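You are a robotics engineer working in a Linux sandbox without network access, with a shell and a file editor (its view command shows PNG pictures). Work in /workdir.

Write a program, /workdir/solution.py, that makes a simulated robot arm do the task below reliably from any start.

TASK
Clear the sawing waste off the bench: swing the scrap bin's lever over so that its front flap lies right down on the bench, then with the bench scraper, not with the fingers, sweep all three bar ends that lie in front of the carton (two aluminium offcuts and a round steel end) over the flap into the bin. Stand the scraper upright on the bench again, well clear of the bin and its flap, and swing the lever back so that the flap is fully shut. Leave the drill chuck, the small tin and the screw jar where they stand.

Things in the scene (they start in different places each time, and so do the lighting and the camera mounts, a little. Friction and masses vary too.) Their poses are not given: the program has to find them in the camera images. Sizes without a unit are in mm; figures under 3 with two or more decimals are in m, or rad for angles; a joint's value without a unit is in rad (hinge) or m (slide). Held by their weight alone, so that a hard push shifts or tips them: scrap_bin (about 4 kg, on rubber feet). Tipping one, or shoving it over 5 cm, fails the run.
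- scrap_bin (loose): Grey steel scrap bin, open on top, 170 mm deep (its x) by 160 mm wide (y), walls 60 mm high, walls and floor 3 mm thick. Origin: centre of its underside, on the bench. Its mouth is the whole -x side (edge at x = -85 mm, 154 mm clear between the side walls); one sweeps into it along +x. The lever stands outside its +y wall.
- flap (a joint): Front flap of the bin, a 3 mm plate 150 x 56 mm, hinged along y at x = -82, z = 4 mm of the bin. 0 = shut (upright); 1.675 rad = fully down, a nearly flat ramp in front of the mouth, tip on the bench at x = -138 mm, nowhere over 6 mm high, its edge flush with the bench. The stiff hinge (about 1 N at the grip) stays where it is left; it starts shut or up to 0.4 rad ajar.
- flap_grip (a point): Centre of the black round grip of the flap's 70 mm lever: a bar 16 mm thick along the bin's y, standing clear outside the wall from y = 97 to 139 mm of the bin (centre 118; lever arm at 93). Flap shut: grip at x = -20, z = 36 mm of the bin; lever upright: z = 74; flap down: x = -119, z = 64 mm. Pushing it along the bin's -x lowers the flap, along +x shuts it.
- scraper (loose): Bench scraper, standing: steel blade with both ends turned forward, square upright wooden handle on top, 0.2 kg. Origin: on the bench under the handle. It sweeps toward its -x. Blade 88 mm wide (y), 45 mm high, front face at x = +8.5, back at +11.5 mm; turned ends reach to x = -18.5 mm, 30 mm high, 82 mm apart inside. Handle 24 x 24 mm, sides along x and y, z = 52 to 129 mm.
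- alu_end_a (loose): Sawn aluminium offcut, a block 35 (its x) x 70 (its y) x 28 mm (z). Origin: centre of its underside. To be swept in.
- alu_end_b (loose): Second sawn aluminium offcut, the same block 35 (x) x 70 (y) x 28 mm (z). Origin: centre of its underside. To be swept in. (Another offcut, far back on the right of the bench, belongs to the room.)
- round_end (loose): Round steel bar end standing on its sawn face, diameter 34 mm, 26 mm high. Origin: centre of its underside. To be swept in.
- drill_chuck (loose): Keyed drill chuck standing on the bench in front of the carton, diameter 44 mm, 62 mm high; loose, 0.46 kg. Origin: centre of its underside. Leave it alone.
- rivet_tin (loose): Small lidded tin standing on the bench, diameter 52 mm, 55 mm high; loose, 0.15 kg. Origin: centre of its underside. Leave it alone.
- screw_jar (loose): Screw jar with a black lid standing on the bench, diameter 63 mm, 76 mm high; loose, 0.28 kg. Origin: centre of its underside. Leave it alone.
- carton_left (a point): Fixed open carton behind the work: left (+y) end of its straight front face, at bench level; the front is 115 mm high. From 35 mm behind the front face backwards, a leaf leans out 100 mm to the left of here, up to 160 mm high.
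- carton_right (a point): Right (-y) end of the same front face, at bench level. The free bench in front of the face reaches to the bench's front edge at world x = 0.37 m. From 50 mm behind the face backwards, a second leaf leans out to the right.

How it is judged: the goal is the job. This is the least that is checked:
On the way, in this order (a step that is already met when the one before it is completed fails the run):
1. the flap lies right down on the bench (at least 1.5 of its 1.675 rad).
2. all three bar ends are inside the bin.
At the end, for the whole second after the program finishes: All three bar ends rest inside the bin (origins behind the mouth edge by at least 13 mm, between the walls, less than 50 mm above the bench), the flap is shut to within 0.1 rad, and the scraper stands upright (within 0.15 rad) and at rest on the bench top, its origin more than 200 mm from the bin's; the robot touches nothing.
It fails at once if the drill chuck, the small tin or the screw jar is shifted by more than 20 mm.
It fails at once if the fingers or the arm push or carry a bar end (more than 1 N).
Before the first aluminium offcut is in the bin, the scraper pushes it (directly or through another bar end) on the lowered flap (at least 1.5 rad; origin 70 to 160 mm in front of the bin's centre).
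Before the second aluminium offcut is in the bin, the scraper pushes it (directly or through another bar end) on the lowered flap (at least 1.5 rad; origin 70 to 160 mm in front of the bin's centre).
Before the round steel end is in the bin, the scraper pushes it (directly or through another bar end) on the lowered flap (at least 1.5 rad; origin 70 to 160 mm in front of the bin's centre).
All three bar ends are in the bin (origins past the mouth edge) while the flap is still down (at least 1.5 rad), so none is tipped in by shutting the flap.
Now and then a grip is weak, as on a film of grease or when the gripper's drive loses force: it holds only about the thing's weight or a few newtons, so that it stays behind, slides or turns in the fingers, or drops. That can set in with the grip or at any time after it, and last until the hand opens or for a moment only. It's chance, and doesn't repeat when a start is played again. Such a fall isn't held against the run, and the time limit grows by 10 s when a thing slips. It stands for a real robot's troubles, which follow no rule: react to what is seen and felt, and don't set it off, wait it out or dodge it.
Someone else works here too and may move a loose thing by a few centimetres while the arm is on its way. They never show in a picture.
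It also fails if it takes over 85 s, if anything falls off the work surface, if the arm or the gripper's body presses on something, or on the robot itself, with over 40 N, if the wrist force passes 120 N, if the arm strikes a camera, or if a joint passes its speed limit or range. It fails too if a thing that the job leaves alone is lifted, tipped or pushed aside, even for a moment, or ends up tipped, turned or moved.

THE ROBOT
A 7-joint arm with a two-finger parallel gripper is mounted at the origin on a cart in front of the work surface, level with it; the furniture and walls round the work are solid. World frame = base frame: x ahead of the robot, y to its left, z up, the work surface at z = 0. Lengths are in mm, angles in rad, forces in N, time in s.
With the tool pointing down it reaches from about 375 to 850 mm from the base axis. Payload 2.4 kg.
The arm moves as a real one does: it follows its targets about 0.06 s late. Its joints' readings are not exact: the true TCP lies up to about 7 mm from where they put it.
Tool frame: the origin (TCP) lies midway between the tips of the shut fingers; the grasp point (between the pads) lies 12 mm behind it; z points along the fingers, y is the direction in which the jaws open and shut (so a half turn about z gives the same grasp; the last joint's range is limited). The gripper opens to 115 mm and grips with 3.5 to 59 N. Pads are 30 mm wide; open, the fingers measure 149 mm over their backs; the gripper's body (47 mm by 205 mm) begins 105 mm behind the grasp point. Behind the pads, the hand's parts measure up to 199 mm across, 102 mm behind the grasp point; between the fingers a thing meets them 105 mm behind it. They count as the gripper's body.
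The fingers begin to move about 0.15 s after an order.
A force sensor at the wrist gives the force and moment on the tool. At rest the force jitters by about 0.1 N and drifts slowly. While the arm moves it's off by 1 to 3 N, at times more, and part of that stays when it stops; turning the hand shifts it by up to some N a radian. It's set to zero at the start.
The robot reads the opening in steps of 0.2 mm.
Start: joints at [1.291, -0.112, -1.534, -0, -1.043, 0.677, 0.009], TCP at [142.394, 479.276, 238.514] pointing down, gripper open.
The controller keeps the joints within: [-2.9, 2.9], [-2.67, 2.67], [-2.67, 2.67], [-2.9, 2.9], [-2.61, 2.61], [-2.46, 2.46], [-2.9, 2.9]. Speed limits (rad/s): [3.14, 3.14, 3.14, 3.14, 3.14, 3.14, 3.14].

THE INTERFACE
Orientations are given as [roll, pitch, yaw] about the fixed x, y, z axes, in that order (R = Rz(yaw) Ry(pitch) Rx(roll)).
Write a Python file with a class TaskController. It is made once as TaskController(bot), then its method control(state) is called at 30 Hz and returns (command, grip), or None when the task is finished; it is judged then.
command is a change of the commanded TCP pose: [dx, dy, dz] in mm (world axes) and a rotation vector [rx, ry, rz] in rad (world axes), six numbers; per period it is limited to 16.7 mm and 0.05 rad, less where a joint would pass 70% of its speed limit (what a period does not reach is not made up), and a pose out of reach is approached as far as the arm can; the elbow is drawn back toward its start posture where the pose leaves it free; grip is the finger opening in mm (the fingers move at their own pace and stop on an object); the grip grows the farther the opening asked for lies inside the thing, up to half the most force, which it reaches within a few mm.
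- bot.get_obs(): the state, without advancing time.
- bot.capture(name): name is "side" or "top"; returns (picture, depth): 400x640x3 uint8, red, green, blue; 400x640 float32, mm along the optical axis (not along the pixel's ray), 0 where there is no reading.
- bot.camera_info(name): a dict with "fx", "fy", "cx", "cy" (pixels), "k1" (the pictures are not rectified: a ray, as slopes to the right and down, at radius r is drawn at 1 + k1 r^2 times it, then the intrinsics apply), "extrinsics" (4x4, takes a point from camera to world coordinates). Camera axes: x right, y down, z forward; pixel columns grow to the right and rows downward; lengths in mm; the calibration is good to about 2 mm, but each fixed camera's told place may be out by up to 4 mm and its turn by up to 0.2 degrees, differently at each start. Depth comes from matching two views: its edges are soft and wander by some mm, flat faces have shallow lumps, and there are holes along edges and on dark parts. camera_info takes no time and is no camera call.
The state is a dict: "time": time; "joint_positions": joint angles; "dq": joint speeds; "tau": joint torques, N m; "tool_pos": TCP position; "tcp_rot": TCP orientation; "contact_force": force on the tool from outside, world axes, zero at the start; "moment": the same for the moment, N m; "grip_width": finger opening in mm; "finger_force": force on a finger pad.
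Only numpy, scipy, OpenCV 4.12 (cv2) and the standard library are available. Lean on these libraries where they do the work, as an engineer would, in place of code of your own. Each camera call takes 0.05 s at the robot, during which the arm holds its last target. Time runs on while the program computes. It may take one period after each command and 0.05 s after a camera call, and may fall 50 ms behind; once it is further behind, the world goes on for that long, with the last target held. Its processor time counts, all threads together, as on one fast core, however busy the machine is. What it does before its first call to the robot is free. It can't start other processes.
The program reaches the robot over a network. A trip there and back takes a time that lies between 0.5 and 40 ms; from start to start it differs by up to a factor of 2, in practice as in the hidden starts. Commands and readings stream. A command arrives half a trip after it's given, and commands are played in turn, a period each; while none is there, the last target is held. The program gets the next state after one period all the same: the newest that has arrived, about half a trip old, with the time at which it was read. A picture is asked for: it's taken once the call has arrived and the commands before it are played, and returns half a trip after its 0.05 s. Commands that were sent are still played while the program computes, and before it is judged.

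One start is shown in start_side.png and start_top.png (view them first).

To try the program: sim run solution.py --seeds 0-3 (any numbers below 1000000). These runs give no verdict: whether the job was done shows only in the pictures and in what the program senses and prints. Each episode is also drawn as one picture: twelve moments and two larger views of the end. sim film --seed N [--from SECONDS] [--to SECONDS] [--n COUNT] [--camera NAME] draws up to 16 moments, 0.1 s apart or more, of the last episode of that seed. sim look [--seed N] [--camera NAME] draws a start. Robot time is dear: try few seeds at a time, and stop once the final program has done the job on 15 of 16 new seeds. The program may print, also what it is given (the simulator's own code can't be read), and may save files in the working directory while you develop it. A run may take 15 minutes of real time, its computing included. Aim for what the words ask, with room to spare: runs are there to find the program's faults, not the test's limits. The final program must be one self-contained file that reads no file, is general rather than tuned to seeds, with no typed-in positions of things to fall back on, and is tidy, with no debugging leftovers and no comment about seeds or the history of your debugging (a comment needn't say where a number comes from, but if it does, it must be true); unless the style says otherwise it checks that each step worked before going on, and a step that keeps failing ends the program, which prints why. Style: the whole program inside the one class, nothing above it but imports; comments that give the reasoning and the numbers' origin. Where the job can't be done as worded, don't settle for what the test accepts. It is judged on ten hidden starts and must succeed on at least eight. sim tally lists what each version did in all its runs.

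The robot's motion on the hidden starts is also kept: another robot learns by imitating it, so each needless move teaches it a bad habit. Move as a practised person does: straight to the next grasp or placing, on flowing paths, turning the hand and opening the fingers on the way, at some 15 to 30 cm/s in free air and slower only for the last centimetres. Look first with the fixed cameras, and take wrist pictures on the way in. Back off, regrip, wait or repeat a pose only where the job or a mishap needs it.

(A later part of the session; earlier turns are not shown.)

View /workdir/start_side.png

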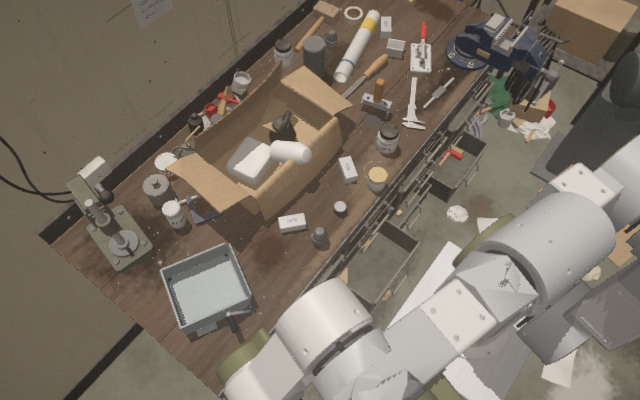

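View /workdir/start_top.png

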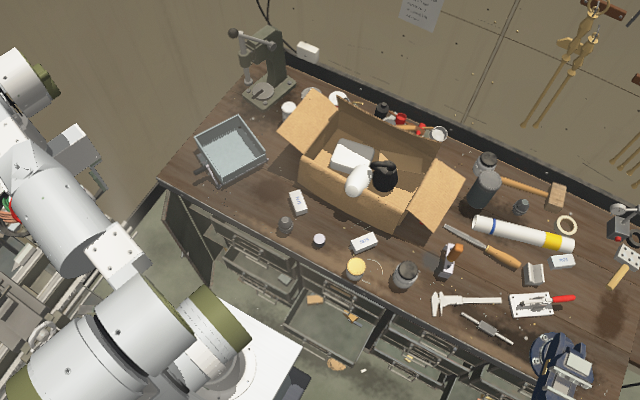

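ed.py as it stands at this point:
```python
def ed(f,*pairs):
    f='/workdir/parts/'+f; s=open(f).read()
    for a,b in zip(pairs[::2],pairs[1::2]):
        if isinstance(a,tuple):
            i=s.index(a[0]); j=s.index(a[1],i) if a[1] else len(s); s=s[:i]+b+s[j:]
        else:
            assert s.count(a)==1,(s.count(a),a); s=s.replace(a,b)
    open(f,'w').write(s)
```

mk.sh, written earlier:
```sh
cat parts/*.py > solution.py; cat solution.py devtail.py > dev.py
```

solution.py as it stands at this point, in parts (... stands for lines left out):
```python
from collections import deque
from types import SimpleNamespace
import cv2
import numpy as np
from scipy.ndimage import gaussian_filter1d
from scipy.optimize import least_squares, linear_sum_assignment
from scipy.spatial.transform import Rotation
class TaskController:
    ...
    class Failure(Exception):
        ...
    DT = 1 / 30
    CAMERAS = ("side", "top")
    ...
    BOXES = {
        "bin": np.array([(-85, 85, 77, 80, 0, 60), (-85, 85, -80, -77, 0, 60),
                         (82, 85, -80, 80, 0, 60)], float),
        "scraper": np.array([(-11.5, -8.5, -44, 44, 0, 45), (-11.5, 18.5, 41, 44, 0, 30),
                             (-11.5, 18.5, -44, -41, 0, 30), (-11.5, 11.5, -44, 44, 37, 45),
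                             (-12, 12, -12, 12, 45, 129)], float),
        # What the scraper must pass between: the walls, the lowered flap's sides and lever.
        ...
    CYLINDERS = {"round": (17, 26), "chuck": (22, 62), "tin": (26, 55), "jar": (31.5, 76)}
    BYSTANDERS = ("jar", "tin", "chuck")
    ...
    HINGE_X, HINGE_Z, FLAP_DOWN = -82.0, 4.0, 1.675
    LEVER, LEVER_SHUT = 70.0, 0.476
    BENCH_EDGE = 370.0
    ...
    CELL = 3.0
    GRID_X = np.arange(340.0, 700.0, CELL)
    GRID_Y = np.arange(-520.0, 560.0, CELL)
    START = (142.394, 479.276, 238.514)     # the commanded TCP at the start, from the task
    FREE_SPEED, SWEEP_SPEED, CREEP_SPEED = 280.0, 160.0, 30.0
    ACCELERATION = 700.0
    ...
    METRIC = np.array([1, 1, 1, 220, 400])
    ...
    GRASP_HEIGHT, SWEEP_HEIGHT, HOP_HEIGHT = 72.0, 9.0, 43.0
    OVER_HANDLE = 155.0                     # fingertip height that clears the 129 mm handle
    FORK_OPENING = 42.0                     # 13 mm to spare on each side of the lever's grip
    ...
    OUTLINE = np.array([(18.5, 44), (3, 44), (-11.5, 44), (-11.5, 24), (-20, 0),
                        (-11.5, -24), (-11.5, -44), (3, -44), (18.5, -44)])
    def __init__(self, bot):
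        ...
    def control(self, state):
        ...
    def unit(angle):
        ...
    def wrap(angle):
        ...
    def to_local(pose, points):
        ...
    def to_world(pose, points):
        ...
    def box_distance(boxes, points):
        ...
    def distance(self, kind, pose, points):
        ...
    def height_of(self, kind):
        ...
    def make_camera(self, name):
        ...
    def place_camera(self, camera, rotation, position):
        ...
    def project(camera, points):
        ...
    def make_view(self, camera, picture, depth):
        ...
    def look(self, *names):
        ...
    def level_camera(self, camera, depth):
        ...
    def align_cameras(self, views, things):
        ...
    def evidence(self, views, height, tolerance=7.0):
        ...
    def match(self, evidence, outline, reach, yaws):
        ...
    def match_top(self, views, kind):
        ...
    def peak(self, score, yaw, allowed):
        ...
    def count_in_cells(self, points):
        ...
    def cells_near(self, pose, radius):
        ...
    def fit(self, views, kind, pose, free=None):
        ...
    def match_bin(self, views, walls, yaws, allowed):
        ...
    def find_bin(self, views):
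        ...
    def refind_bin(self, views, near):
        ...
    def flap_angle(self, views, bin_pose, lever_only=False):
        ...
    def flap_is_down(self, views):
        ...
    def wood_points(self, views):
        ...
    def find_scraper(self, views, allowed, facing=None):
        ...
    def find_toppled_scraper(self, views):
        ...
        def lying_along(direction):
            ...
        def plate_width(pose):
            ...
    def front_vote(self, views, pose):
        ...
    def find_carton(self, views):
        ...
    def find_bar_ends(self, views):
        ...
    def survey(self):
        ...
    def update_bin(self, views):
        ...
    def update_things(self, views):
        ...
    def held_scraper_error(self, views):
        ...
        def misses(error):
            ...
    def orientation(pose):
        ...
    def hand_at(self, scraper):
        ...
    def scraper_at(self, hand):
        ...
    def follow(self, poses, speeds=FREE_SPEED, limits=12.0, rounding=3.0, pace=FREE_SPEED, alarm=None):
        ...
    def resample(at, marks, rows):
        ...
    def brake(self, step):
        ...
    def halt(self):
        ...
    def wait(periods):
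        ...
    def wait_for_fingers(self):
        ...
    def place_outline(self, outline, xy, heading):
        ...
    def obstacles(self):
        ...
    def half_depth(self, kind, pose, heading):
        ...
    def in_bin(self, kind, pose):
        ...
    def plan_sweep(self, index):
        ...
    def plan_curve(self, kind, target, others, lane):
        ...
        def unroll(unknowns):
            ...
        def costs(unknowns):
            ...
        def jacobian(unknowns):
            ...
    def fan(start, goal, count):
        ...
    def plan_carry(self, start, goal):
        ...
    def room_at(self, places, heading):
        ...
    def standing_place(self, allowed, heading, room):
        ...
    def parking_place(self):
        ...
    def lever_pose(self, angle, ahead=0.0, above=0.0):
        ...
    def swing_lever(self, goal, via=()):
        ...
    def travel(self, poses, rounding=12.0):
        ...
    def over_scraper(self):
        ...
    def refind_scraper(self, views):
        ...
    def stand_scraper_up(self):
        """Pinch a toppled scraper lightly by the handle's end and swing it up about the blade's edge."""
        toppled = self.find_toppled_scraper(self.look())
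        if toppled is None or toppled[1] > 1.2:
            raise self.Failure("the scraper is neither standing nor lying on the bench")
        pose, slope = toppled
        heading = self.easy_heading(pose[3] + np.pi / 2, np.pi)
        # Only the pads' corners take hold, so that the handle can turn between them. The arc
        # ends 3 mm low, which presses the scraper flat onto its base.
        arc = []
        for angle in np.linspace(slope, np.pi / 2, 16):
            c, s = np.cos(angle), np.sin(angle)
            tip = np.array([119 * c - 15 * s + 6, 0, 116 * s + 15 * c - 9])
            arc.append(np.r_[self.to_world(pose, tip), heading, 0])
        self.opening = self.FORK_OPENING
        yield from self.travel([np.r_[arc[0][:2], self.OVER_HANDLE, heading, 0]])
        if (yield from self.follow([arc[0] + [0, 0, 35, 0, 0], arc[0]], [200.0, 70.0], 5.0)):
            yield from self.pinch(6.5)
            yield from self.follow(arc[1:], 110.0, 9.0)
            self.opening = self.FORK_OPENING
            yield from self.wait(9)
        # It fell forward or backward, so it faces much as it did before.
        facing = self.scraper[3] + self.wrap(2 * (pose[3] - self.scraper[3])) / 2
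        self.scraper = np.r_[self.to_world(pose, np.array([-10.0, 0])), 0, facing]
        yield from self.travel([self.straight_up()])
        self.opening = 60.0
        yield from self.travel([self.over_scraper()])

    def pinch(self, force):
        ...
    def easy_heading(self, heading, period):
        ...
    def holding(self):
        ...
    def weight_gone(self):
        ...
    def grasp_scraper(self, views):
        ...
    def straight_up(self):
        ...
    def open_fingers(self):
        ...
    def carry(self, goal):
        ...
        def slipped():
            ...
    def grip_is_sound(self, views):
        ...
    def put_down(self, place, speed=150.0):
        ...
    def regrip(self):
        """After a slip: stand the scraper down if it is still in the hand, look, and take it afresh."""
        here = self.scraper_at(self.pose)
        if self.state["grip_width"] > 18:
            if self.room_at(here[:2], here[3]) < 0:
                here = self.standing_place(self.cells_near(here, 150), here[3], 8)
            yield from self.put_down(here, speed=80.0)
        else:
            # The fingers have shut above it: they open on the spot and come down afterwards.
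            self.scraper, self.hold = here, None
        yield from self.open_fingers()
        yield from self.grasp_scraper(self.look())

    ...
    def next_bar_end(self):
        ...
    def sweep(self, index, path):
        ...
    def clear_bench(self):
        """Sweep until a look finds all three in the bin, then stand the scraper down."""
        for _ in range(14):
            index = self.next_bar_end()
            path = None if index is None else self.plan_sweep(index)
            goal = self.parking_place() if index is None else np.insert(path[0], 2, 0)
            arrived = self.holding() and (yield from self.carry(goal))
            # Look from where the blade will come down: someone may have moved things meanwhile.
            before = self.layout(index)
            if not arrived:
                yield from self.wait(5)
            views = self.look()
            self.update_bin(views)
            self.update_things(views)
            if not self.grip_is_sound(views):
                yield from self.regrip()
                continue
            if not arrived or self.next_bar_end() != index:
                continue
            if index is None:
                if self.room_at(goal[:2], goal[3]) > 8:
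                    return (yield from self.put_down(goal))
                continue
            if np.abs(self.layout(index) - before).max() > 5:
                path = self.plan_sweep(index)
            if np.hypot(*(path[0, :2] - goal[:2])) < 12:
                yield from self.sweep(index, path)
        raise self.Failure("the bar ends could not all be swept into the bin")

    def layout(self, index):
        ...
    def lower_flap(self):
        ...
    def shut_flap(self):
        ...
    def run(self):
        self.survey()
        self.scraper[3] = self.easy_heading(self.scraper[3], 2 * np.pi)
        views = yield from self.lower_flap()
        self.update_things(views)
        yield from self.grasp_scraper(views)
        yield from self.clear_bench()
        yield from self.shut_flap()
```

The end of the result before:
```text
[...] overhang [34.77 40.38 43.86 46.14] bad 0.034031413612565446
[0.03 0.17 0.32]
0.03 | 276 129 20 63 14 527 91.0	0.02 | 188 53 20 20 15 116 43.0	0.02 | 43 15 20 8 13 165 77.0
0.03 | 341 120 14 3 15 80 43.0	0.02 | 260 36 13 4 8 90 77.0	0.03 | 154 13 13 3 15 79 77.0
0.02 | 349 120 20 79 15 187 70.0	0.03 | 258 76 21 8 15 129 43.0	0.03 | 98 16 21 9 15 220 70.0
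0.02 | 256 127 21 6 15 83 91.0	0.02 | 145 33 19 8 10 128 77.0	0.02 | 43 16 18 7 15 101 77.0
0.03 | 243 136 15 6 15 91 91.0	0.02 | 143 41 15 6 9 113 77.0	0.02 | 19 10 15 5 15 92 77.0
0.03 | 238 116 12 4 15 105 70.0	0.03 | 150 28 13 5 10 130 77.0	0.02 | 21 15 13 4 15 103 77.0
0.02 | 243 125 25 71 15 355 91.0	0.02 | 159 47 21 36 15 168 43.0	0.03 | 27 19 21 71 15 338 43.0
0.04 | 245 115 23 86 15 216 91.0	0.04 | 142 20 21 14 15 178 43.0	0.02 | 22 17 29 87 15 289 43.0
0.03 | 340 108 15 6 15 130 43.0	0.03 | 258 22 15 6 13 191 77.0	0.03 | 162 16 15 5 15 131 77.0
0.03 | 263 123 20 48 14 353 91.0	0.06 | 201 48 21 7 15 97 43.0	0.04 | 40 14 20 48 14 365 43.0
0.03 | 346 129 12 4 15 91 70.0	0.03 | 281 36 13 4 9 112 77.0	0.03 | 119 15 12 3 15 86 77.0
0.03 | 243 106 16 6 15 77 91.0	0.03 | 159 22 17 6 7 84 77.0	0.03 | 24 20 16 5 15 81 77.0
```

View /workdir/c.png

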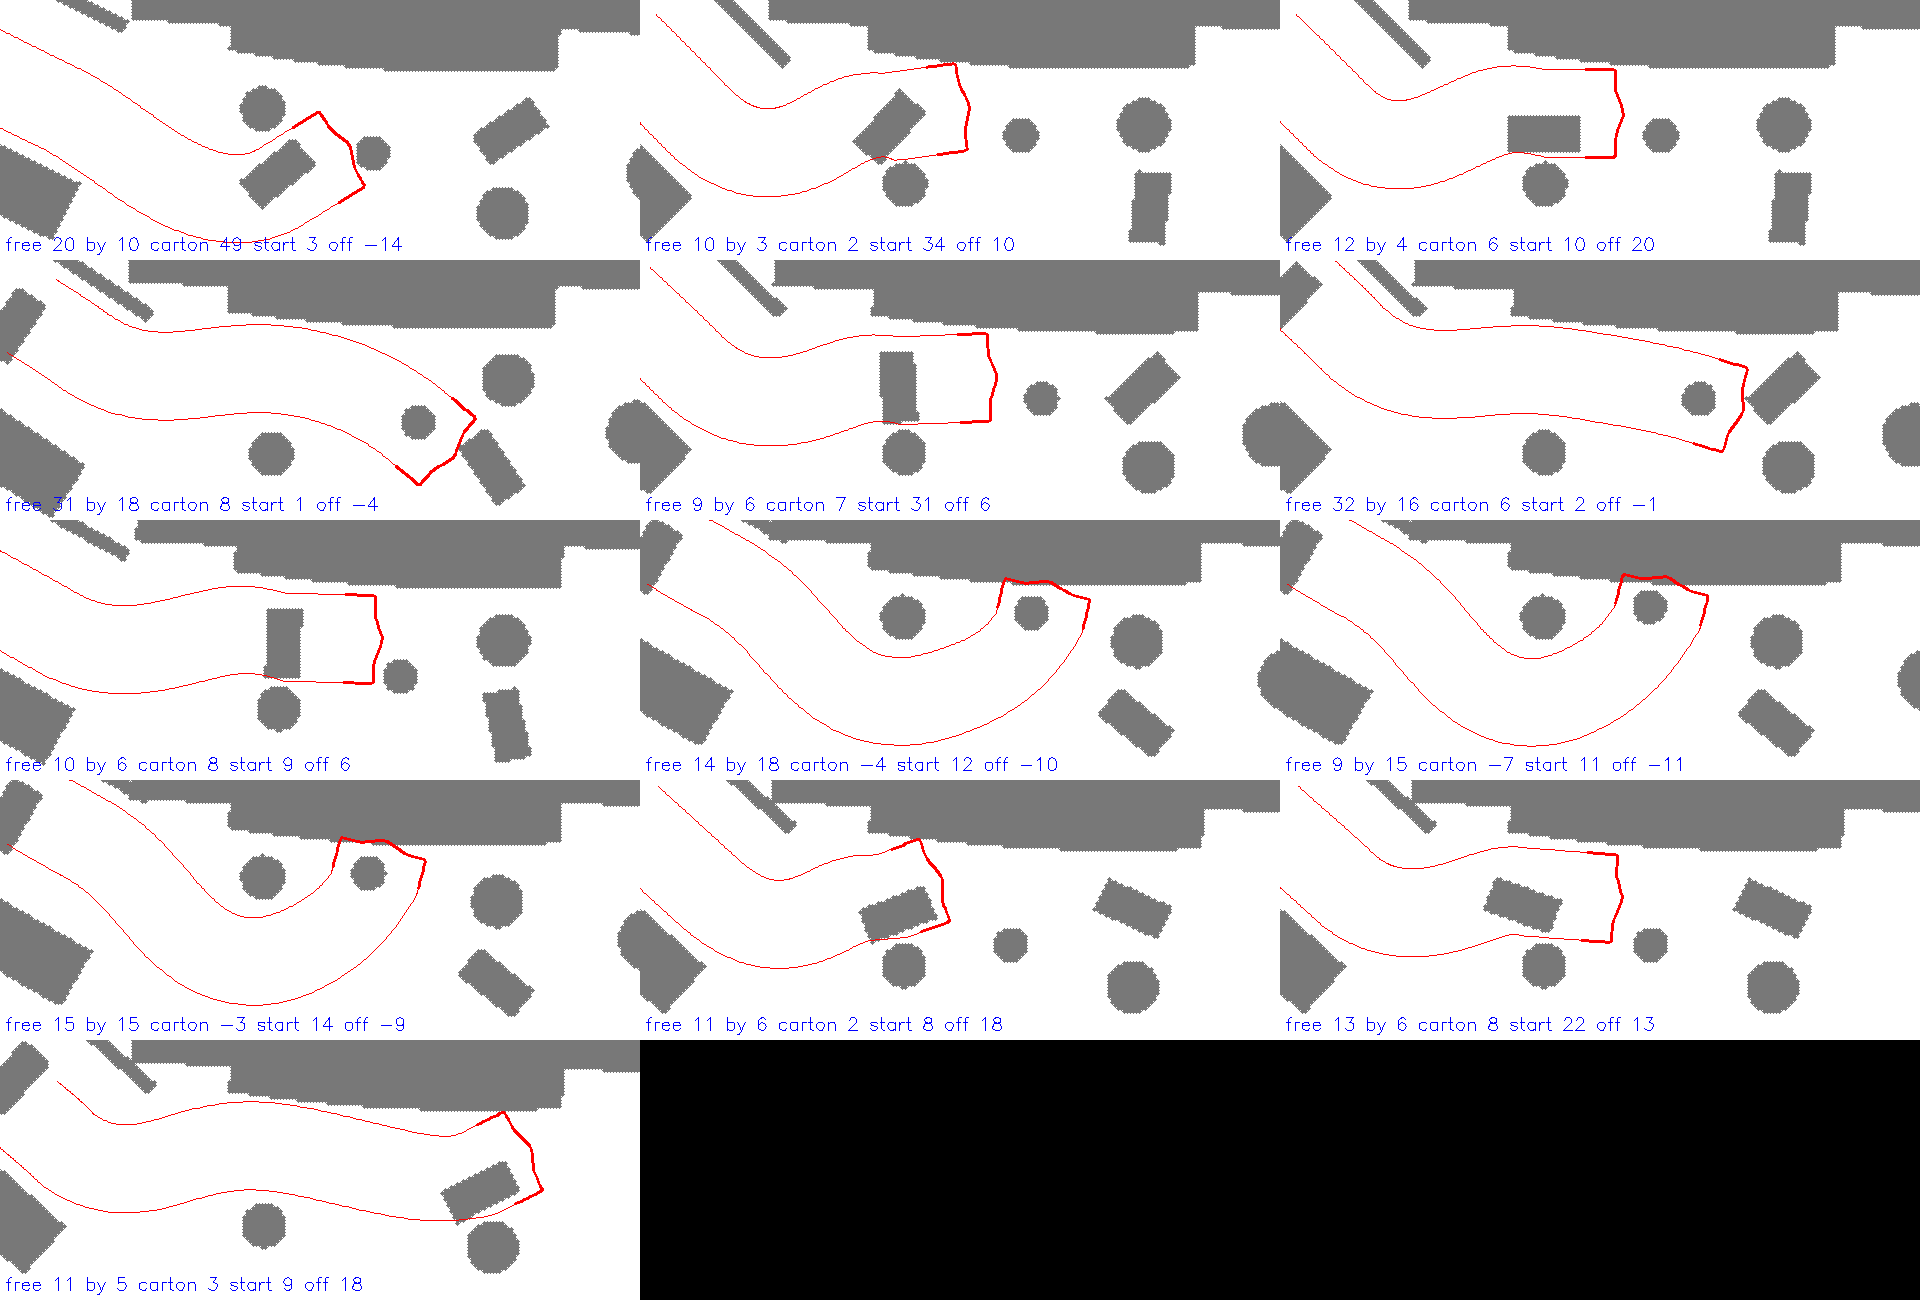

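```bash
cd /workdir; python3 - <<'E'
from ed import ed
ed('4_job.py','''        here = self.scraper_at(self.pose)
        if self.state''','''        print(f"{self.state['time']:.1f} s: the grip on the scraper is weak or has slipped; gripping again")
        here = self.scraper_at(self.pose)
        if self.state''',
'''        pose, slope = toppled
''','''        print(f"{self.state['time']:.1f} s: the scraper has toppled; standing it up")
        pose, slope = toppled
''',
'''            if not arrived:
''','''            if not arrived:
                print(f"{self.state['time']:.1f} s: the carry was interrupted; looking why")
''',
'''        yield from self.shut_flap()
''','''        yield from self.shut_flap()
        print(f"{self.state['time']:.1f} s: done, with three bar ends in the bin, the flap shut and the scraper standing")
''')
E
sh mk.sh; awk 'length>120{print FILENAME":"FNR": "length}' solution.py; cat parts/0_head.py parts/1_init.py parts/4_job.py
```

```text
solution.py:749: 127
solution.py:987: 121
solution.py:1126: 122
from collections import deque
from types import SimpleNamespace

import cv2
import numpy as np
from scipy.ndimage import gaussian_filter1d
from scipy.optimize import least_squares, linear_sum_assignment
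from scipy.spatial.transform import Rotation


class TaskController:
    """Lower the bin's flap, sweep three bar ends in with the scraper, shut the flap.

    Units are mm, rad, N and s. A thing's pose is (x, y, z, yaw). The hand's pose is
    (x, y, z, heading, tilt): the jaws open along the heading, and the tilt leans the
    hand's body toward it. The job is a generator that yields once per control period.
    """

    class Failure(Exception):
        """A step that cannot be done; the text says why."""

    DT = 1 / 30
    CAMERAS = ("side", "top")

    # Shapes from the task's sizes, as boxes (x0, x1, y0, y1, z0, z1) or a radius and a
    # height. The scraper is turned half round, so that it sweeps along its +x; the
    # size of the plate under its handle was read from the pictures.
    BOXES = {
        "bin": np.array([(-85, 85, 77, 80, 0, 60), (-85, 85, -80, -77, 0, 60),
                         (82, 85, -80, 80, 0, 60)], float),
        "scraper": np.array([(-11.5, -8.5, -44, 44, 0, 45), (-11.5, 18.5, 41, 44, 0, 30),
                             (-11.5, 18.5, -44, -41, 0, 30), (-11.5, 11.5, -44, 44, 37, 45),
                             (-12, 12, -12, 12, 45, 129)], float),
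        # What the scraper must pass between: the walls, the lowered flap's sides and lever.
        "guides": np.array([(-138, 85, 77, 140, 0, 72), (-110, 85, -90, -77, 0, 60)], float),
        "block": np.array([(-17.5, 17.5, -35, 35, 0, 28)], float),
    }
    CYLINDERS = {"round": (17, 26), "chuck": (22, 62), "tin": (26, 55), "jar": (31.5, 76)}
    BYSTANDERS = ("jar", "tin", "chuck")

    # The flap's hinge in the bin's x and z, its travel, and the lever: 70 mm long and
    # atan(32 / 62) above level when the flap is shut.
    HINGE_X, HINGE_Z, FLAP_DOWN = -82.0, 4.0, 1.675
    LEVER, LEVER_SHUT = 70.0, 0.476
    BENCH_EDGE = 370.0

    # The part of the bench that is searched, as a grid of 3 mm cells.
    CELL = 3.0
    GRID_X = np.arange(340.0, 700.0, CELL)
    GRID_Y = np.arange(-520.0, 560.0, CELL)

    START = (142.394, 479.276, 238.514)     # the commanded TCP at the start, from the task
    FREE_SPEED, SWEEP_SPEED, CREEP_SPEED = 280.0, 160.0, 30.0
    ACCELERATION = 700.0
    # Path length per unit of each hand coordinate: 220 mm/rad keeps a turn at free
    # speed under the 0.05 rad that one period allows; a tilt swings the wrist, 400 mm up.
    METRIC = np.array([1, 1, 1, 220, 400])

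    # The fingertips hold the handle 72 mm above the blade's edge: low, for a short lever,
    # yet above the bin's 60 mm walls. The blade sweeps 9 mm above the bench, to meet the bar
    # ends low down, and hops over them with 15 mm to spare.
    GRASP_HEIGHT, SWEEP_HEIGHT, HOP_HEIGHT = 72.0, 9.0, 43.0
    OVER_HANDLE = 155.0                     # fingertip height that clears the 129 mm handle
    FORK_OPENING = 42.0                     # 13 mm to spare on each side of the lever's grip
    # Points round the held scraper in plan, with the back of the rear finger.
    OUTLINE = np.array([(18.5, 44), (3, 44), (-11.5, 44), (-11.5, 24), (-20, 0),
                        (-11.5, -24), (-11.5, -44), (3, -44), (18.5, -44)])

    def __init__(self, bot):
        self.bot = bot
        self.cells = np.dstack(np.meshgrid(self.GRID_X, self.GRID_Y, indexing="ij"))
        self.cameras = {name: self.make_camera(name) for name in self.CAMERAS}
        self.state = bot.get_obs()
        jaws = Rotation.from_euler("xyz", self.state["tcp_rot"]).apply([0, 1, 0])
        self.pose = np.r_[self.START, np.arctan2(jaws[1], jaws[0]) % (2 * np.pi), 0]
        self.opening = 115.0
        self.hold = None                    # while the scraper is held: the TCP in its frame
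        self.force = np.zeros(3)
        self.force_bias = np.zeros(3)
        self.heights = deque([self.state["tool_pos"][2]] * 3, maxlen=3)
        self.lifts = deque(maxlen=12)       # the last 0.4 s of upward force on the tool
        self.empty_lift = 0.0               # the same with an empty hand
        self.job = self.run()

    def control(self, state):
        self.state = state
        # The sensor's offset wanders by newtons as the arm moves and turns, but slowly,
        # while a touch comes fast: so only the force above its running mean counts.
        self.force = np.asarray(state["contact_force"]) - self.force_bias
        self.force_bias += 0.06 * self.force
        # Logged carries showed about 0.8 kg of the tool's inertia in the vertical force.
        self.heights.append(state["tool_pos"][2])
        self.lifts.append(state["contact_force"][2] + 0.8e-3 * np.diff(self.heights, 2)[0] / self.DT ** 2)
        before = self.pose.copy()
        try:
            if np.linalg.norm(state["tool_pos"] - self.pose[:3]) > 80:
                raise self.Failure("the arm does not follow its target")
            next(self.job)
        except StopIteration:
            return None
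        except self.Failure as failure:
            print(f"Stopped at {state['time']:.1f} s: {failure}")
            return None
        turn = self.orientation(self.pose) * self.orientation(before).inv()
        return np.r_[self.pose[:3] - before[:3], turn.as_rotvec()], self.opening

    # ------------------------------------------------------------------ the lever

    def lever_pose(self, angle, ahead=0.0, above=0.0):
        """The hand astride the lever's grip, shifted along the jaws and back along the fingers.

        It leans part of the way with the lever: upright pads would push the shut lever nearly
        along its length. The pads stay 12 mm outside the lever's arm.
        """
        elevation = self.LEVER_SHUT + angle
        tilt = 0.35 - 0.26 * angle
        grip = np.array([self.HINGE_X + self.LEVER * np.cos(elevation), 124,
                         self.HINGE_Z + self.LEVER * np.sin(elevation)])
        up, across = np.array([np.sin(tilt), 0, np.cos(tilt)]), np.array([np.cos(tilt), 0, -np.sin(tilt)])
        return np.r_[self.to_world(self.bin, grip + (above - 15) * up + ahead * across), self.bin[3], tilt]

    def swing_lever(self, goal, via=()):
        """Fork the grip loosely and lead it round to its stop. Returns the way out, to be joined to the next move."""
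        self.opening = self.FORK_OPENING
        yield from self.travel([*via, self.lever_pose(self.flap, above=55)])
        self.update_bin(self.look("top"))
        entry = [self.lever_pose(self.flap, above=above) for above in (50, 12, 0)]
        if not (yield from self.follow(entry, [150, 150, 70], 7.0)):
            return [self.lever_pose(self.flap, above=55)]
        # 22 mm leaves the 16 mm grip free to turn and to slide along the pads.
        self.opening = 22.0
        sense = np.sign(self.flap - goal) or (1 if goal == 0 else -1)
        angles = np.linspace(self.flap, goal, 30)
        # The stop is sought by feel, up to 11 mm beyond where it should be.
        arc = [self.lever_pose(angle, 3 * sense) for angle in angles[1:]] + [self.lever_pose(goal, 14 * sense)]
        near = np.r_[abs(angles[1:] - goal) < 0.1, True]
        yield from self.follow(arc, np.where(near, self.CREEP_SPEED, 170), np.where(near, 4.5, 12.0),
                               rounding=2, pace=180)
        self.flap, self.opening = goal, 36.0
        shift = self.pose - self.lever_pose(goal)
        return [self.lever_pose(goal, -5 * sense, above) + shift for above in (6, 55)]

    def travel(self, poses, rounding=12.0):
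        """A move through free air."""
        if not (yield from self.follow(poses, limits=15.0, rounding=rounding)):
            raise self.Failure("the hand ran into something in what should be free air")

    # ------------------------------------------------------------------ the scraper

    def over_scraper(self):
        return np.r_[self.scraper[:2], self.OVER_HANDLE, self.scraper[3], 0]

    def refind_scraper(self, views):
        """Update the standing scraper's pose; False if it is not standing on the bench."""
        pose = self.find_scraper(views, self.bench_area | self.cells_near(self.scraper, 60), self.scraper[3])
        if pose is not None:
            self.scraper = pose
        return pose is not None

    def stand_scraper_up(self):
        """Pinch a toppled scraper lightly by the handle's end and swing it up about the blade's edge."""
        toppled = self.find_toppled_scraper(self.look())
        if toppled is None or toppled[1] > 1.2:
            raise self.Failure("the scraper is neither standing nor lying on the bench")
        print(f"{self.state['time']:.1f} s: the scraper has toppled; standing it up")
        pose, slope = toppled
        heading = self.easy_heading(pose[3] + np.pi / 2, np.pi)
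        # Only the pads' corners take hold, so that the handle can turn between them. The arc
        # ends 3 mm low, which presses the scraper flat onto its base.
        arc = []
        for angle in np.linspace(slope, np.pi / 2, 16):
            c, s = np.cos(angle), np.sin(angle)
            tip = np.array([119 * c - 15 * s + 6, 0, 116 * s + 15 * c - 9])
            arc.append(np.r_[self.to_world(pose, tip), heading, 0])
        self.opening = self.FORK_OPENING
        yield from self.travel([np.r_[arc[0][:2], self.OVER_HANDLE, heading, 0]])
        if (yield from self.follow([arc[0] + [0, 0, 35, 0, 0], arc[0]], [200.0, 70.0], 5.0)):
            yield from self.pinch(6.5)
            yield from self.follow(arc[1:], 110.0, 9.0)
            self.opening = self.FORK_OPENING
            yield from self.wait(9)
        # It fell forward or backward, so it faces much as it did before.
        facing = self.scraper[3] + self.wrap(2 * (pose[3] - self.scraper[3])) / 2
        self.scraper = np.r_[self.to_world(pose, np.array([-10.0, 0])), 0, facing]
        yield from self.travel([self.straight_up()])
        self.opening = 60.0
        yield from self.travel([self.over_scraper()])

    def pinch(self, force):
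        """Close on the handle and ease off to a light force; it was measured to change by about 40 N per mm."""
        self.opening = 22.0                 # firmly at first, which turns the handle square to the pads
        yield from self.wait(6)
        yield from self.wait_for_fingers()
        self.opening = self.state["grip_width"]
        yield from self.wait(9)
        for _ in range(6):
            excess = self.state["finger_force"] - force
            if abs(excess) < 1:
                return
            self.opening += excess / 40
            yield from self.wait(9)

    def easy_heading(self, heading, period):
        """Of the equivalent headings, the one nearest the sweep's, where the last joint is mid-range."""
        return np.pi / 2 + (heading - np.pi / 2 + period / 2) % period - period / 2

    def holding(self):
        """The 24 mm handle is between the pads, and they press on it (a sound grip reads 25 to 30 N)."""
        return abs(self.state["grip_width"] - 24) < 3 and self.state["finger_force"] > 10

    def weight_gone(self):
        """The scraper's 2 N no longer hang on the hand."""
        return len(self.lifts) >= 9 and np.mean(self.lifts) > self.empty_lift - 0.4

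    def grasp_scraper(self, views):
        """Take the handle from above. The jaws close along the sweep, so the pads bear the push flat on."""
        for _ in range(5):
            if not self.refind_scraper(views):
                if self.pose[2] < self.OVER_HANDLE:
                    yield from self.travel([self.straight_up()])
                if not self.refind_scraper(self.look()):
                    yield from self.stand_scraper_up()
                views = self.look()
                continue
            over = self.over_scraper()
            if abs(over[3] - np.pi / 2) > 2.1:
                raise self.Failure("the scraper faces away from the bin, farther round than the wrist can turn")
            down = [over - [0, 0, self.OVER_HANDLE - z, 0, 0] for z in (142, self.GRASP_HEIGHT + 12, self.GRASP_HEIGHT)]
            if np.hypot(*(over - self.pose)[:2]) > 25 or abs(over[3] - self.pose[3]) > 0.4:
                down[0] = over
            if self.pose[2] < 140:
                # Still down after letting go: close again at once if the handle is between the jaws.
                astride = abs(self.to_local(self.scraper, self.pose[:2])[0]) < 14 and abs(over[3] - self.pose[3]) < 0.4
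                astride = astride and np.hypot(*(over - self.pose)[:2]) < 30
                down = [down[-1]] * 3 if astride else [self.straight_up(), over, down[-1]]
            if (yield from self.follow(down, [200, 200, 90], 6.0, rounding=5)):
                self.opening = 10.0
                yield from self.wait(6)
                self.empty_lift = np.mean(list(self.lifts)[-6:])
                yield from self.wait_for_fingers()
                if self.holding():
                    self.hold = np.array([0, 0, self.GRASP_HEIGHT])
                    return
                yield from self.open_fingers()
            yield from self.travel([self.straight_up()])
            views = self.look()
        raise self.Failure("the scraper's handle could not be gripped")

    def straight_up(self):
        return np.r_[self.pose[:2], max(self.pose[2], self.OVER_HANDLE), self.pose[3:]]

    def open_fingers(self):
        self.opening = 60.0
        yield from self.wait(6)
        yield from self.wait_for_fingers()

    def carry(self, goal):
        """Carry the scraper to hover at a place; False if a touch or a slip stopped it on the way."""
        start = self.scraper_at(self.pose)
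        poses, speeds = [], []
        x, y = self.to_local(self.bin, start[:2])
        if start[2] < 25:
            # Up first, so that its weight is felt before it could be dragged over; after a
            # sweep, also a little back from the bar end.
            back = 0 if start[2] < 4 else 9
            poses = [np.r_[start[:2] - back * self.unit(start[3]), self.HOP_HEIGHT, start[3]]]
            speeds = [120.0 if back else 80.0]
        if x > -125 and abs(y) < 80:
            start = np.r_[self.to_world(self.bin, np.array([min(-125, x - 40), y])), self.HOP_HEIGHT, start[3]]
        poses += list(self.plan_carry(start, goal)) + [np.r_[goal[:2], self.HOP_HEIGHT, goal[3]]]
        speeds += [self.FREE_SPEED] * (len(poses) - len(speeds))

        def slipped():
            if self.state["tool_pos"][2] - self.hold[2] < 3:
                self.lifts.clear()          # the bench still bears it
            return not self.holding() or self.weight_gone()

        self.lifts.clear()
        return (yield from self.follow([self.hand_at(pose) for pose in poses], speeds, 10.0, rounding=11, alarm=slipped))

    def grip_is_sound(self, views):
        """Check the scraper's seat in the hand. A small shift, from creep or the arm's own error, is allowed for."""
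        error = self.held_scraper_error(views) if self.holding() else None
        if error is None or abs(error[:2]).max() > 12 or abs(error[2]) > 7 or abs(error[3]) > 0.12:
            return False
        # The shift is taken at the blade, some 55 mm below the pads, and only in part: the fit scatters by 2 mm.
        self.hold = self.hold - [0.5, 0.5, 0.7] * (error[:3] + [0, 55 * error[3], 0])
        if self.weight_gone() and self.scraper_at(self.pose)[2] > 15:
            self.empty_lift = np.mean(self.lifts) + 2.0     # seen to hang there, so the sensor has drifted
        return self.hold[2] < self.GRASP_HEIGHT + 20

    def put_down(self, place, speed=150.0):
        """Lower the scraper until the bench is felt."""
        poses = [self.hand_at(np.r_[place[:2], z, place[3]]) for z in (self.scraper_at(self.pose)[2], 5, -4)]
        yield from self.follow(poses, [150.0, speed, 20.0], [8.0, 7.0, 3.5])
        self.scraper, self.hold = np.r_[place[:2], 0, place[3]], None

    def regrip(self):
        """After a slip: stand the scraper down if it is still in the hand, look, and take it afresh."""
        print(f"{self.state['time']:.1f} s: the grip on the scraper is weak or has slipped; gripping again")
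        here = self.scraper_at(self.pose)
        if self.state["grip_width"] > 18:
            if self.room_at(here[:2], here[3]) < 0:
                here = self.standing_place(self.cells_near(here, 150), here[3], 8)
            yield from self.put_down(here, speed=80.0)
        else:
            # The fingers have shut above it: they open on the spot and come down afterwards.
            self.scraper, self.hold = here, None
        yield from self.open_fingers()
        yield from self.grasp_scraper(self.look())

    # ------------------------------------------------------------------ sweeping

    def next_bar_end(self):
        """The one nearest the bin that is still outside, so that each has a clear way; None if all are in."""
        outside = [i for i, end in enumerate(self.bar_ends) if not self.in_bin(*end)]
        return min(outside, key=lambda i: np.hypot(*(self.bar_ends[i][1] - self.bin)[:2]), default=None)

    def sweep(self, index, path):
        """Come down behind a bar end and push it into the bin."""
        kind, target = self.bar_ends[index]
        # The blade rises a little faster than the flap does. A level blade would rub the climbing
        # bar end downward and wedge it on the ramp.
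        height = self.SWEEP_HEIGHT + np.interp(self.to_local(self.bin, path[:, :2])[:, 0], (-145, -80), (0, 8))
        poses = np.insert(path, 2, height, axis=1)
        poses = np.vstack([poses[0] + [0, 0, self.HOP_HEIGHT - self.SWEEP_HEIGHT - 5, 0], poses])
        # Slower where the bar end is met, where it may meet the others in the bin, and close
        # to a bystander, since the arm strays from its path by more at speed.
        meeting = np.linalg.norm(poses[:, :2] - target[:2], axis=1) < 25
        inside = self.to_local(self.bin, poses[:, :2])[:, 0] > -85
        outline = self.place_outline(self.OUTLINE, poses[:, :2], poses[:, 3])
        room = np.min([self.distance(*thing, outline).min(-1) for thing in self.bystanders.items()], axis=0)
        speeds = np.where(meeting | inside, 100.0, np.interp(room, (12, 22), (100.0, self.SWEEP_SPEED)))
        yield from self.follow([self.hand_at(pose) for pose in poses], speeds, 9.0, rounding=6,
                               alarm=lambda: not self.holding())
        # Until the next look says better, it lies against the blade.
        blade = self.scraper_at(self.pose)
        self.bar_ends[index] = kind, np.r_[self.to_world(blade, np.array([9.0, 0])), 0, blade[3]]

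    def clear_bench(self):
        """Sweep until a look finds all three in the bin, then stand the scraper down."""
        for _ in range(14):
            index = self.next_bar_end()
            path = None if index is None else self.plan_sweep(index)
            goal = self.parking_place() if index is None else np.insert(path[0], 2, 0)
            arrived = self.holding() and (yield from self.carry(goal))
            # Look from where the blade will come down: someone may have moved things meanwhile.
            before = self.layout(index)
            if not arrived:
                print(f"{self.state['time']:.1f} s: the carry was interrupted; looking why")
                yield from self.wait(5)
            views = self.look()
            self.update_bin(views)
            self.update_things(views)
            if not self.grip_is_sound(views):
                yield from self.regrip()
                continue
            if not arrived or self.next_bar_end() != index:
                continue
            if index is None:
                if self.room_at(goal[:2], goal[3]) > 8:
                    return (yield from self.put_down(goal))
                continue
            if np.abs(self.layout(index) - before).max() > 5:
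                path = self.plan_sweep(index)
            if np.hypot(*(path[0, :2] - goal[:2])) < 12:
                yield from self.sweep(index, path)
        raise self.Failure("the bar ends could not all be swept into the bin")

    def layout(self, index):
        """The places that a sweep's plan rests on."""
        ends = [] if index is None else [self.bar_ends[index][1]]
        return np.array([self.bin, *self.bystanders.values(), *ends])[:, :2]

    # ------------------------------------------------------------------ the job

    def lower_flap(self):
        """Lower the flap and go on to the scraper, from above which both are in sight. Returns those views."""
        via = []
        for _ in range(3):
            way_out = yield from self.swing_lever(self.FLAP_DOWN, via)
            over = self.over_scraper()
            rise = way_out[-1] + 0.15 * (over - way_out[-1])
            rise[2] = self.OVER_HANDLE
            self.opening = 60.0
            yield from self.travel([*way_out, rise, over])
            views = self.look()
            self.update_bin(views)
            if self.flap_is_down(views):
                return views
            self.flap, via = self.flap_angle(views, self.bin)[0], [rise]
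        raise self.Failure("the flap does not go right down")

    def shut_flap(self):
        """Let go of the scraper, shut the flap, and see that all is as it should be."""
        self.opening = self.FORK_OPENING
        yield from self.wait(8)
        up = self.straight_up()
        via = [up, up + 0.4 * (self.lever_pose(self.flap) - up) * [1, 1, 0, 1, 1]]
        for _ in range(3):
            yield from self.travel((yield from self.swing_lever(0.0, via)), rounding=3)
            views = self.look("top")
            self.flap, via = self.flap_angle(views, self.bin)[0], []
            if self.flap < 0.09:
                if not (self.refind_scraper(views) or self.refind_scraper(self.look())):
                    raise self.Failure("the scraper is not seen standing on the bench")
                return
        raise self.Failure("the flap does not shut")

    def run(self):
        self.survey()
        self.scraper[3] = self.easy_heading(self.scraper[3], 2 * np.pi)
        views = yield from self.lower_flap()
        self.update_things(views)
        yield from self.grasp_scraper(views)
        yield from self.clear_bench()
        yield from self.shut_flap()
        print(f"{self.state['time']:.1f} s: done, with three bar ends in the bin, the flap shut and the scraper standing")
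```

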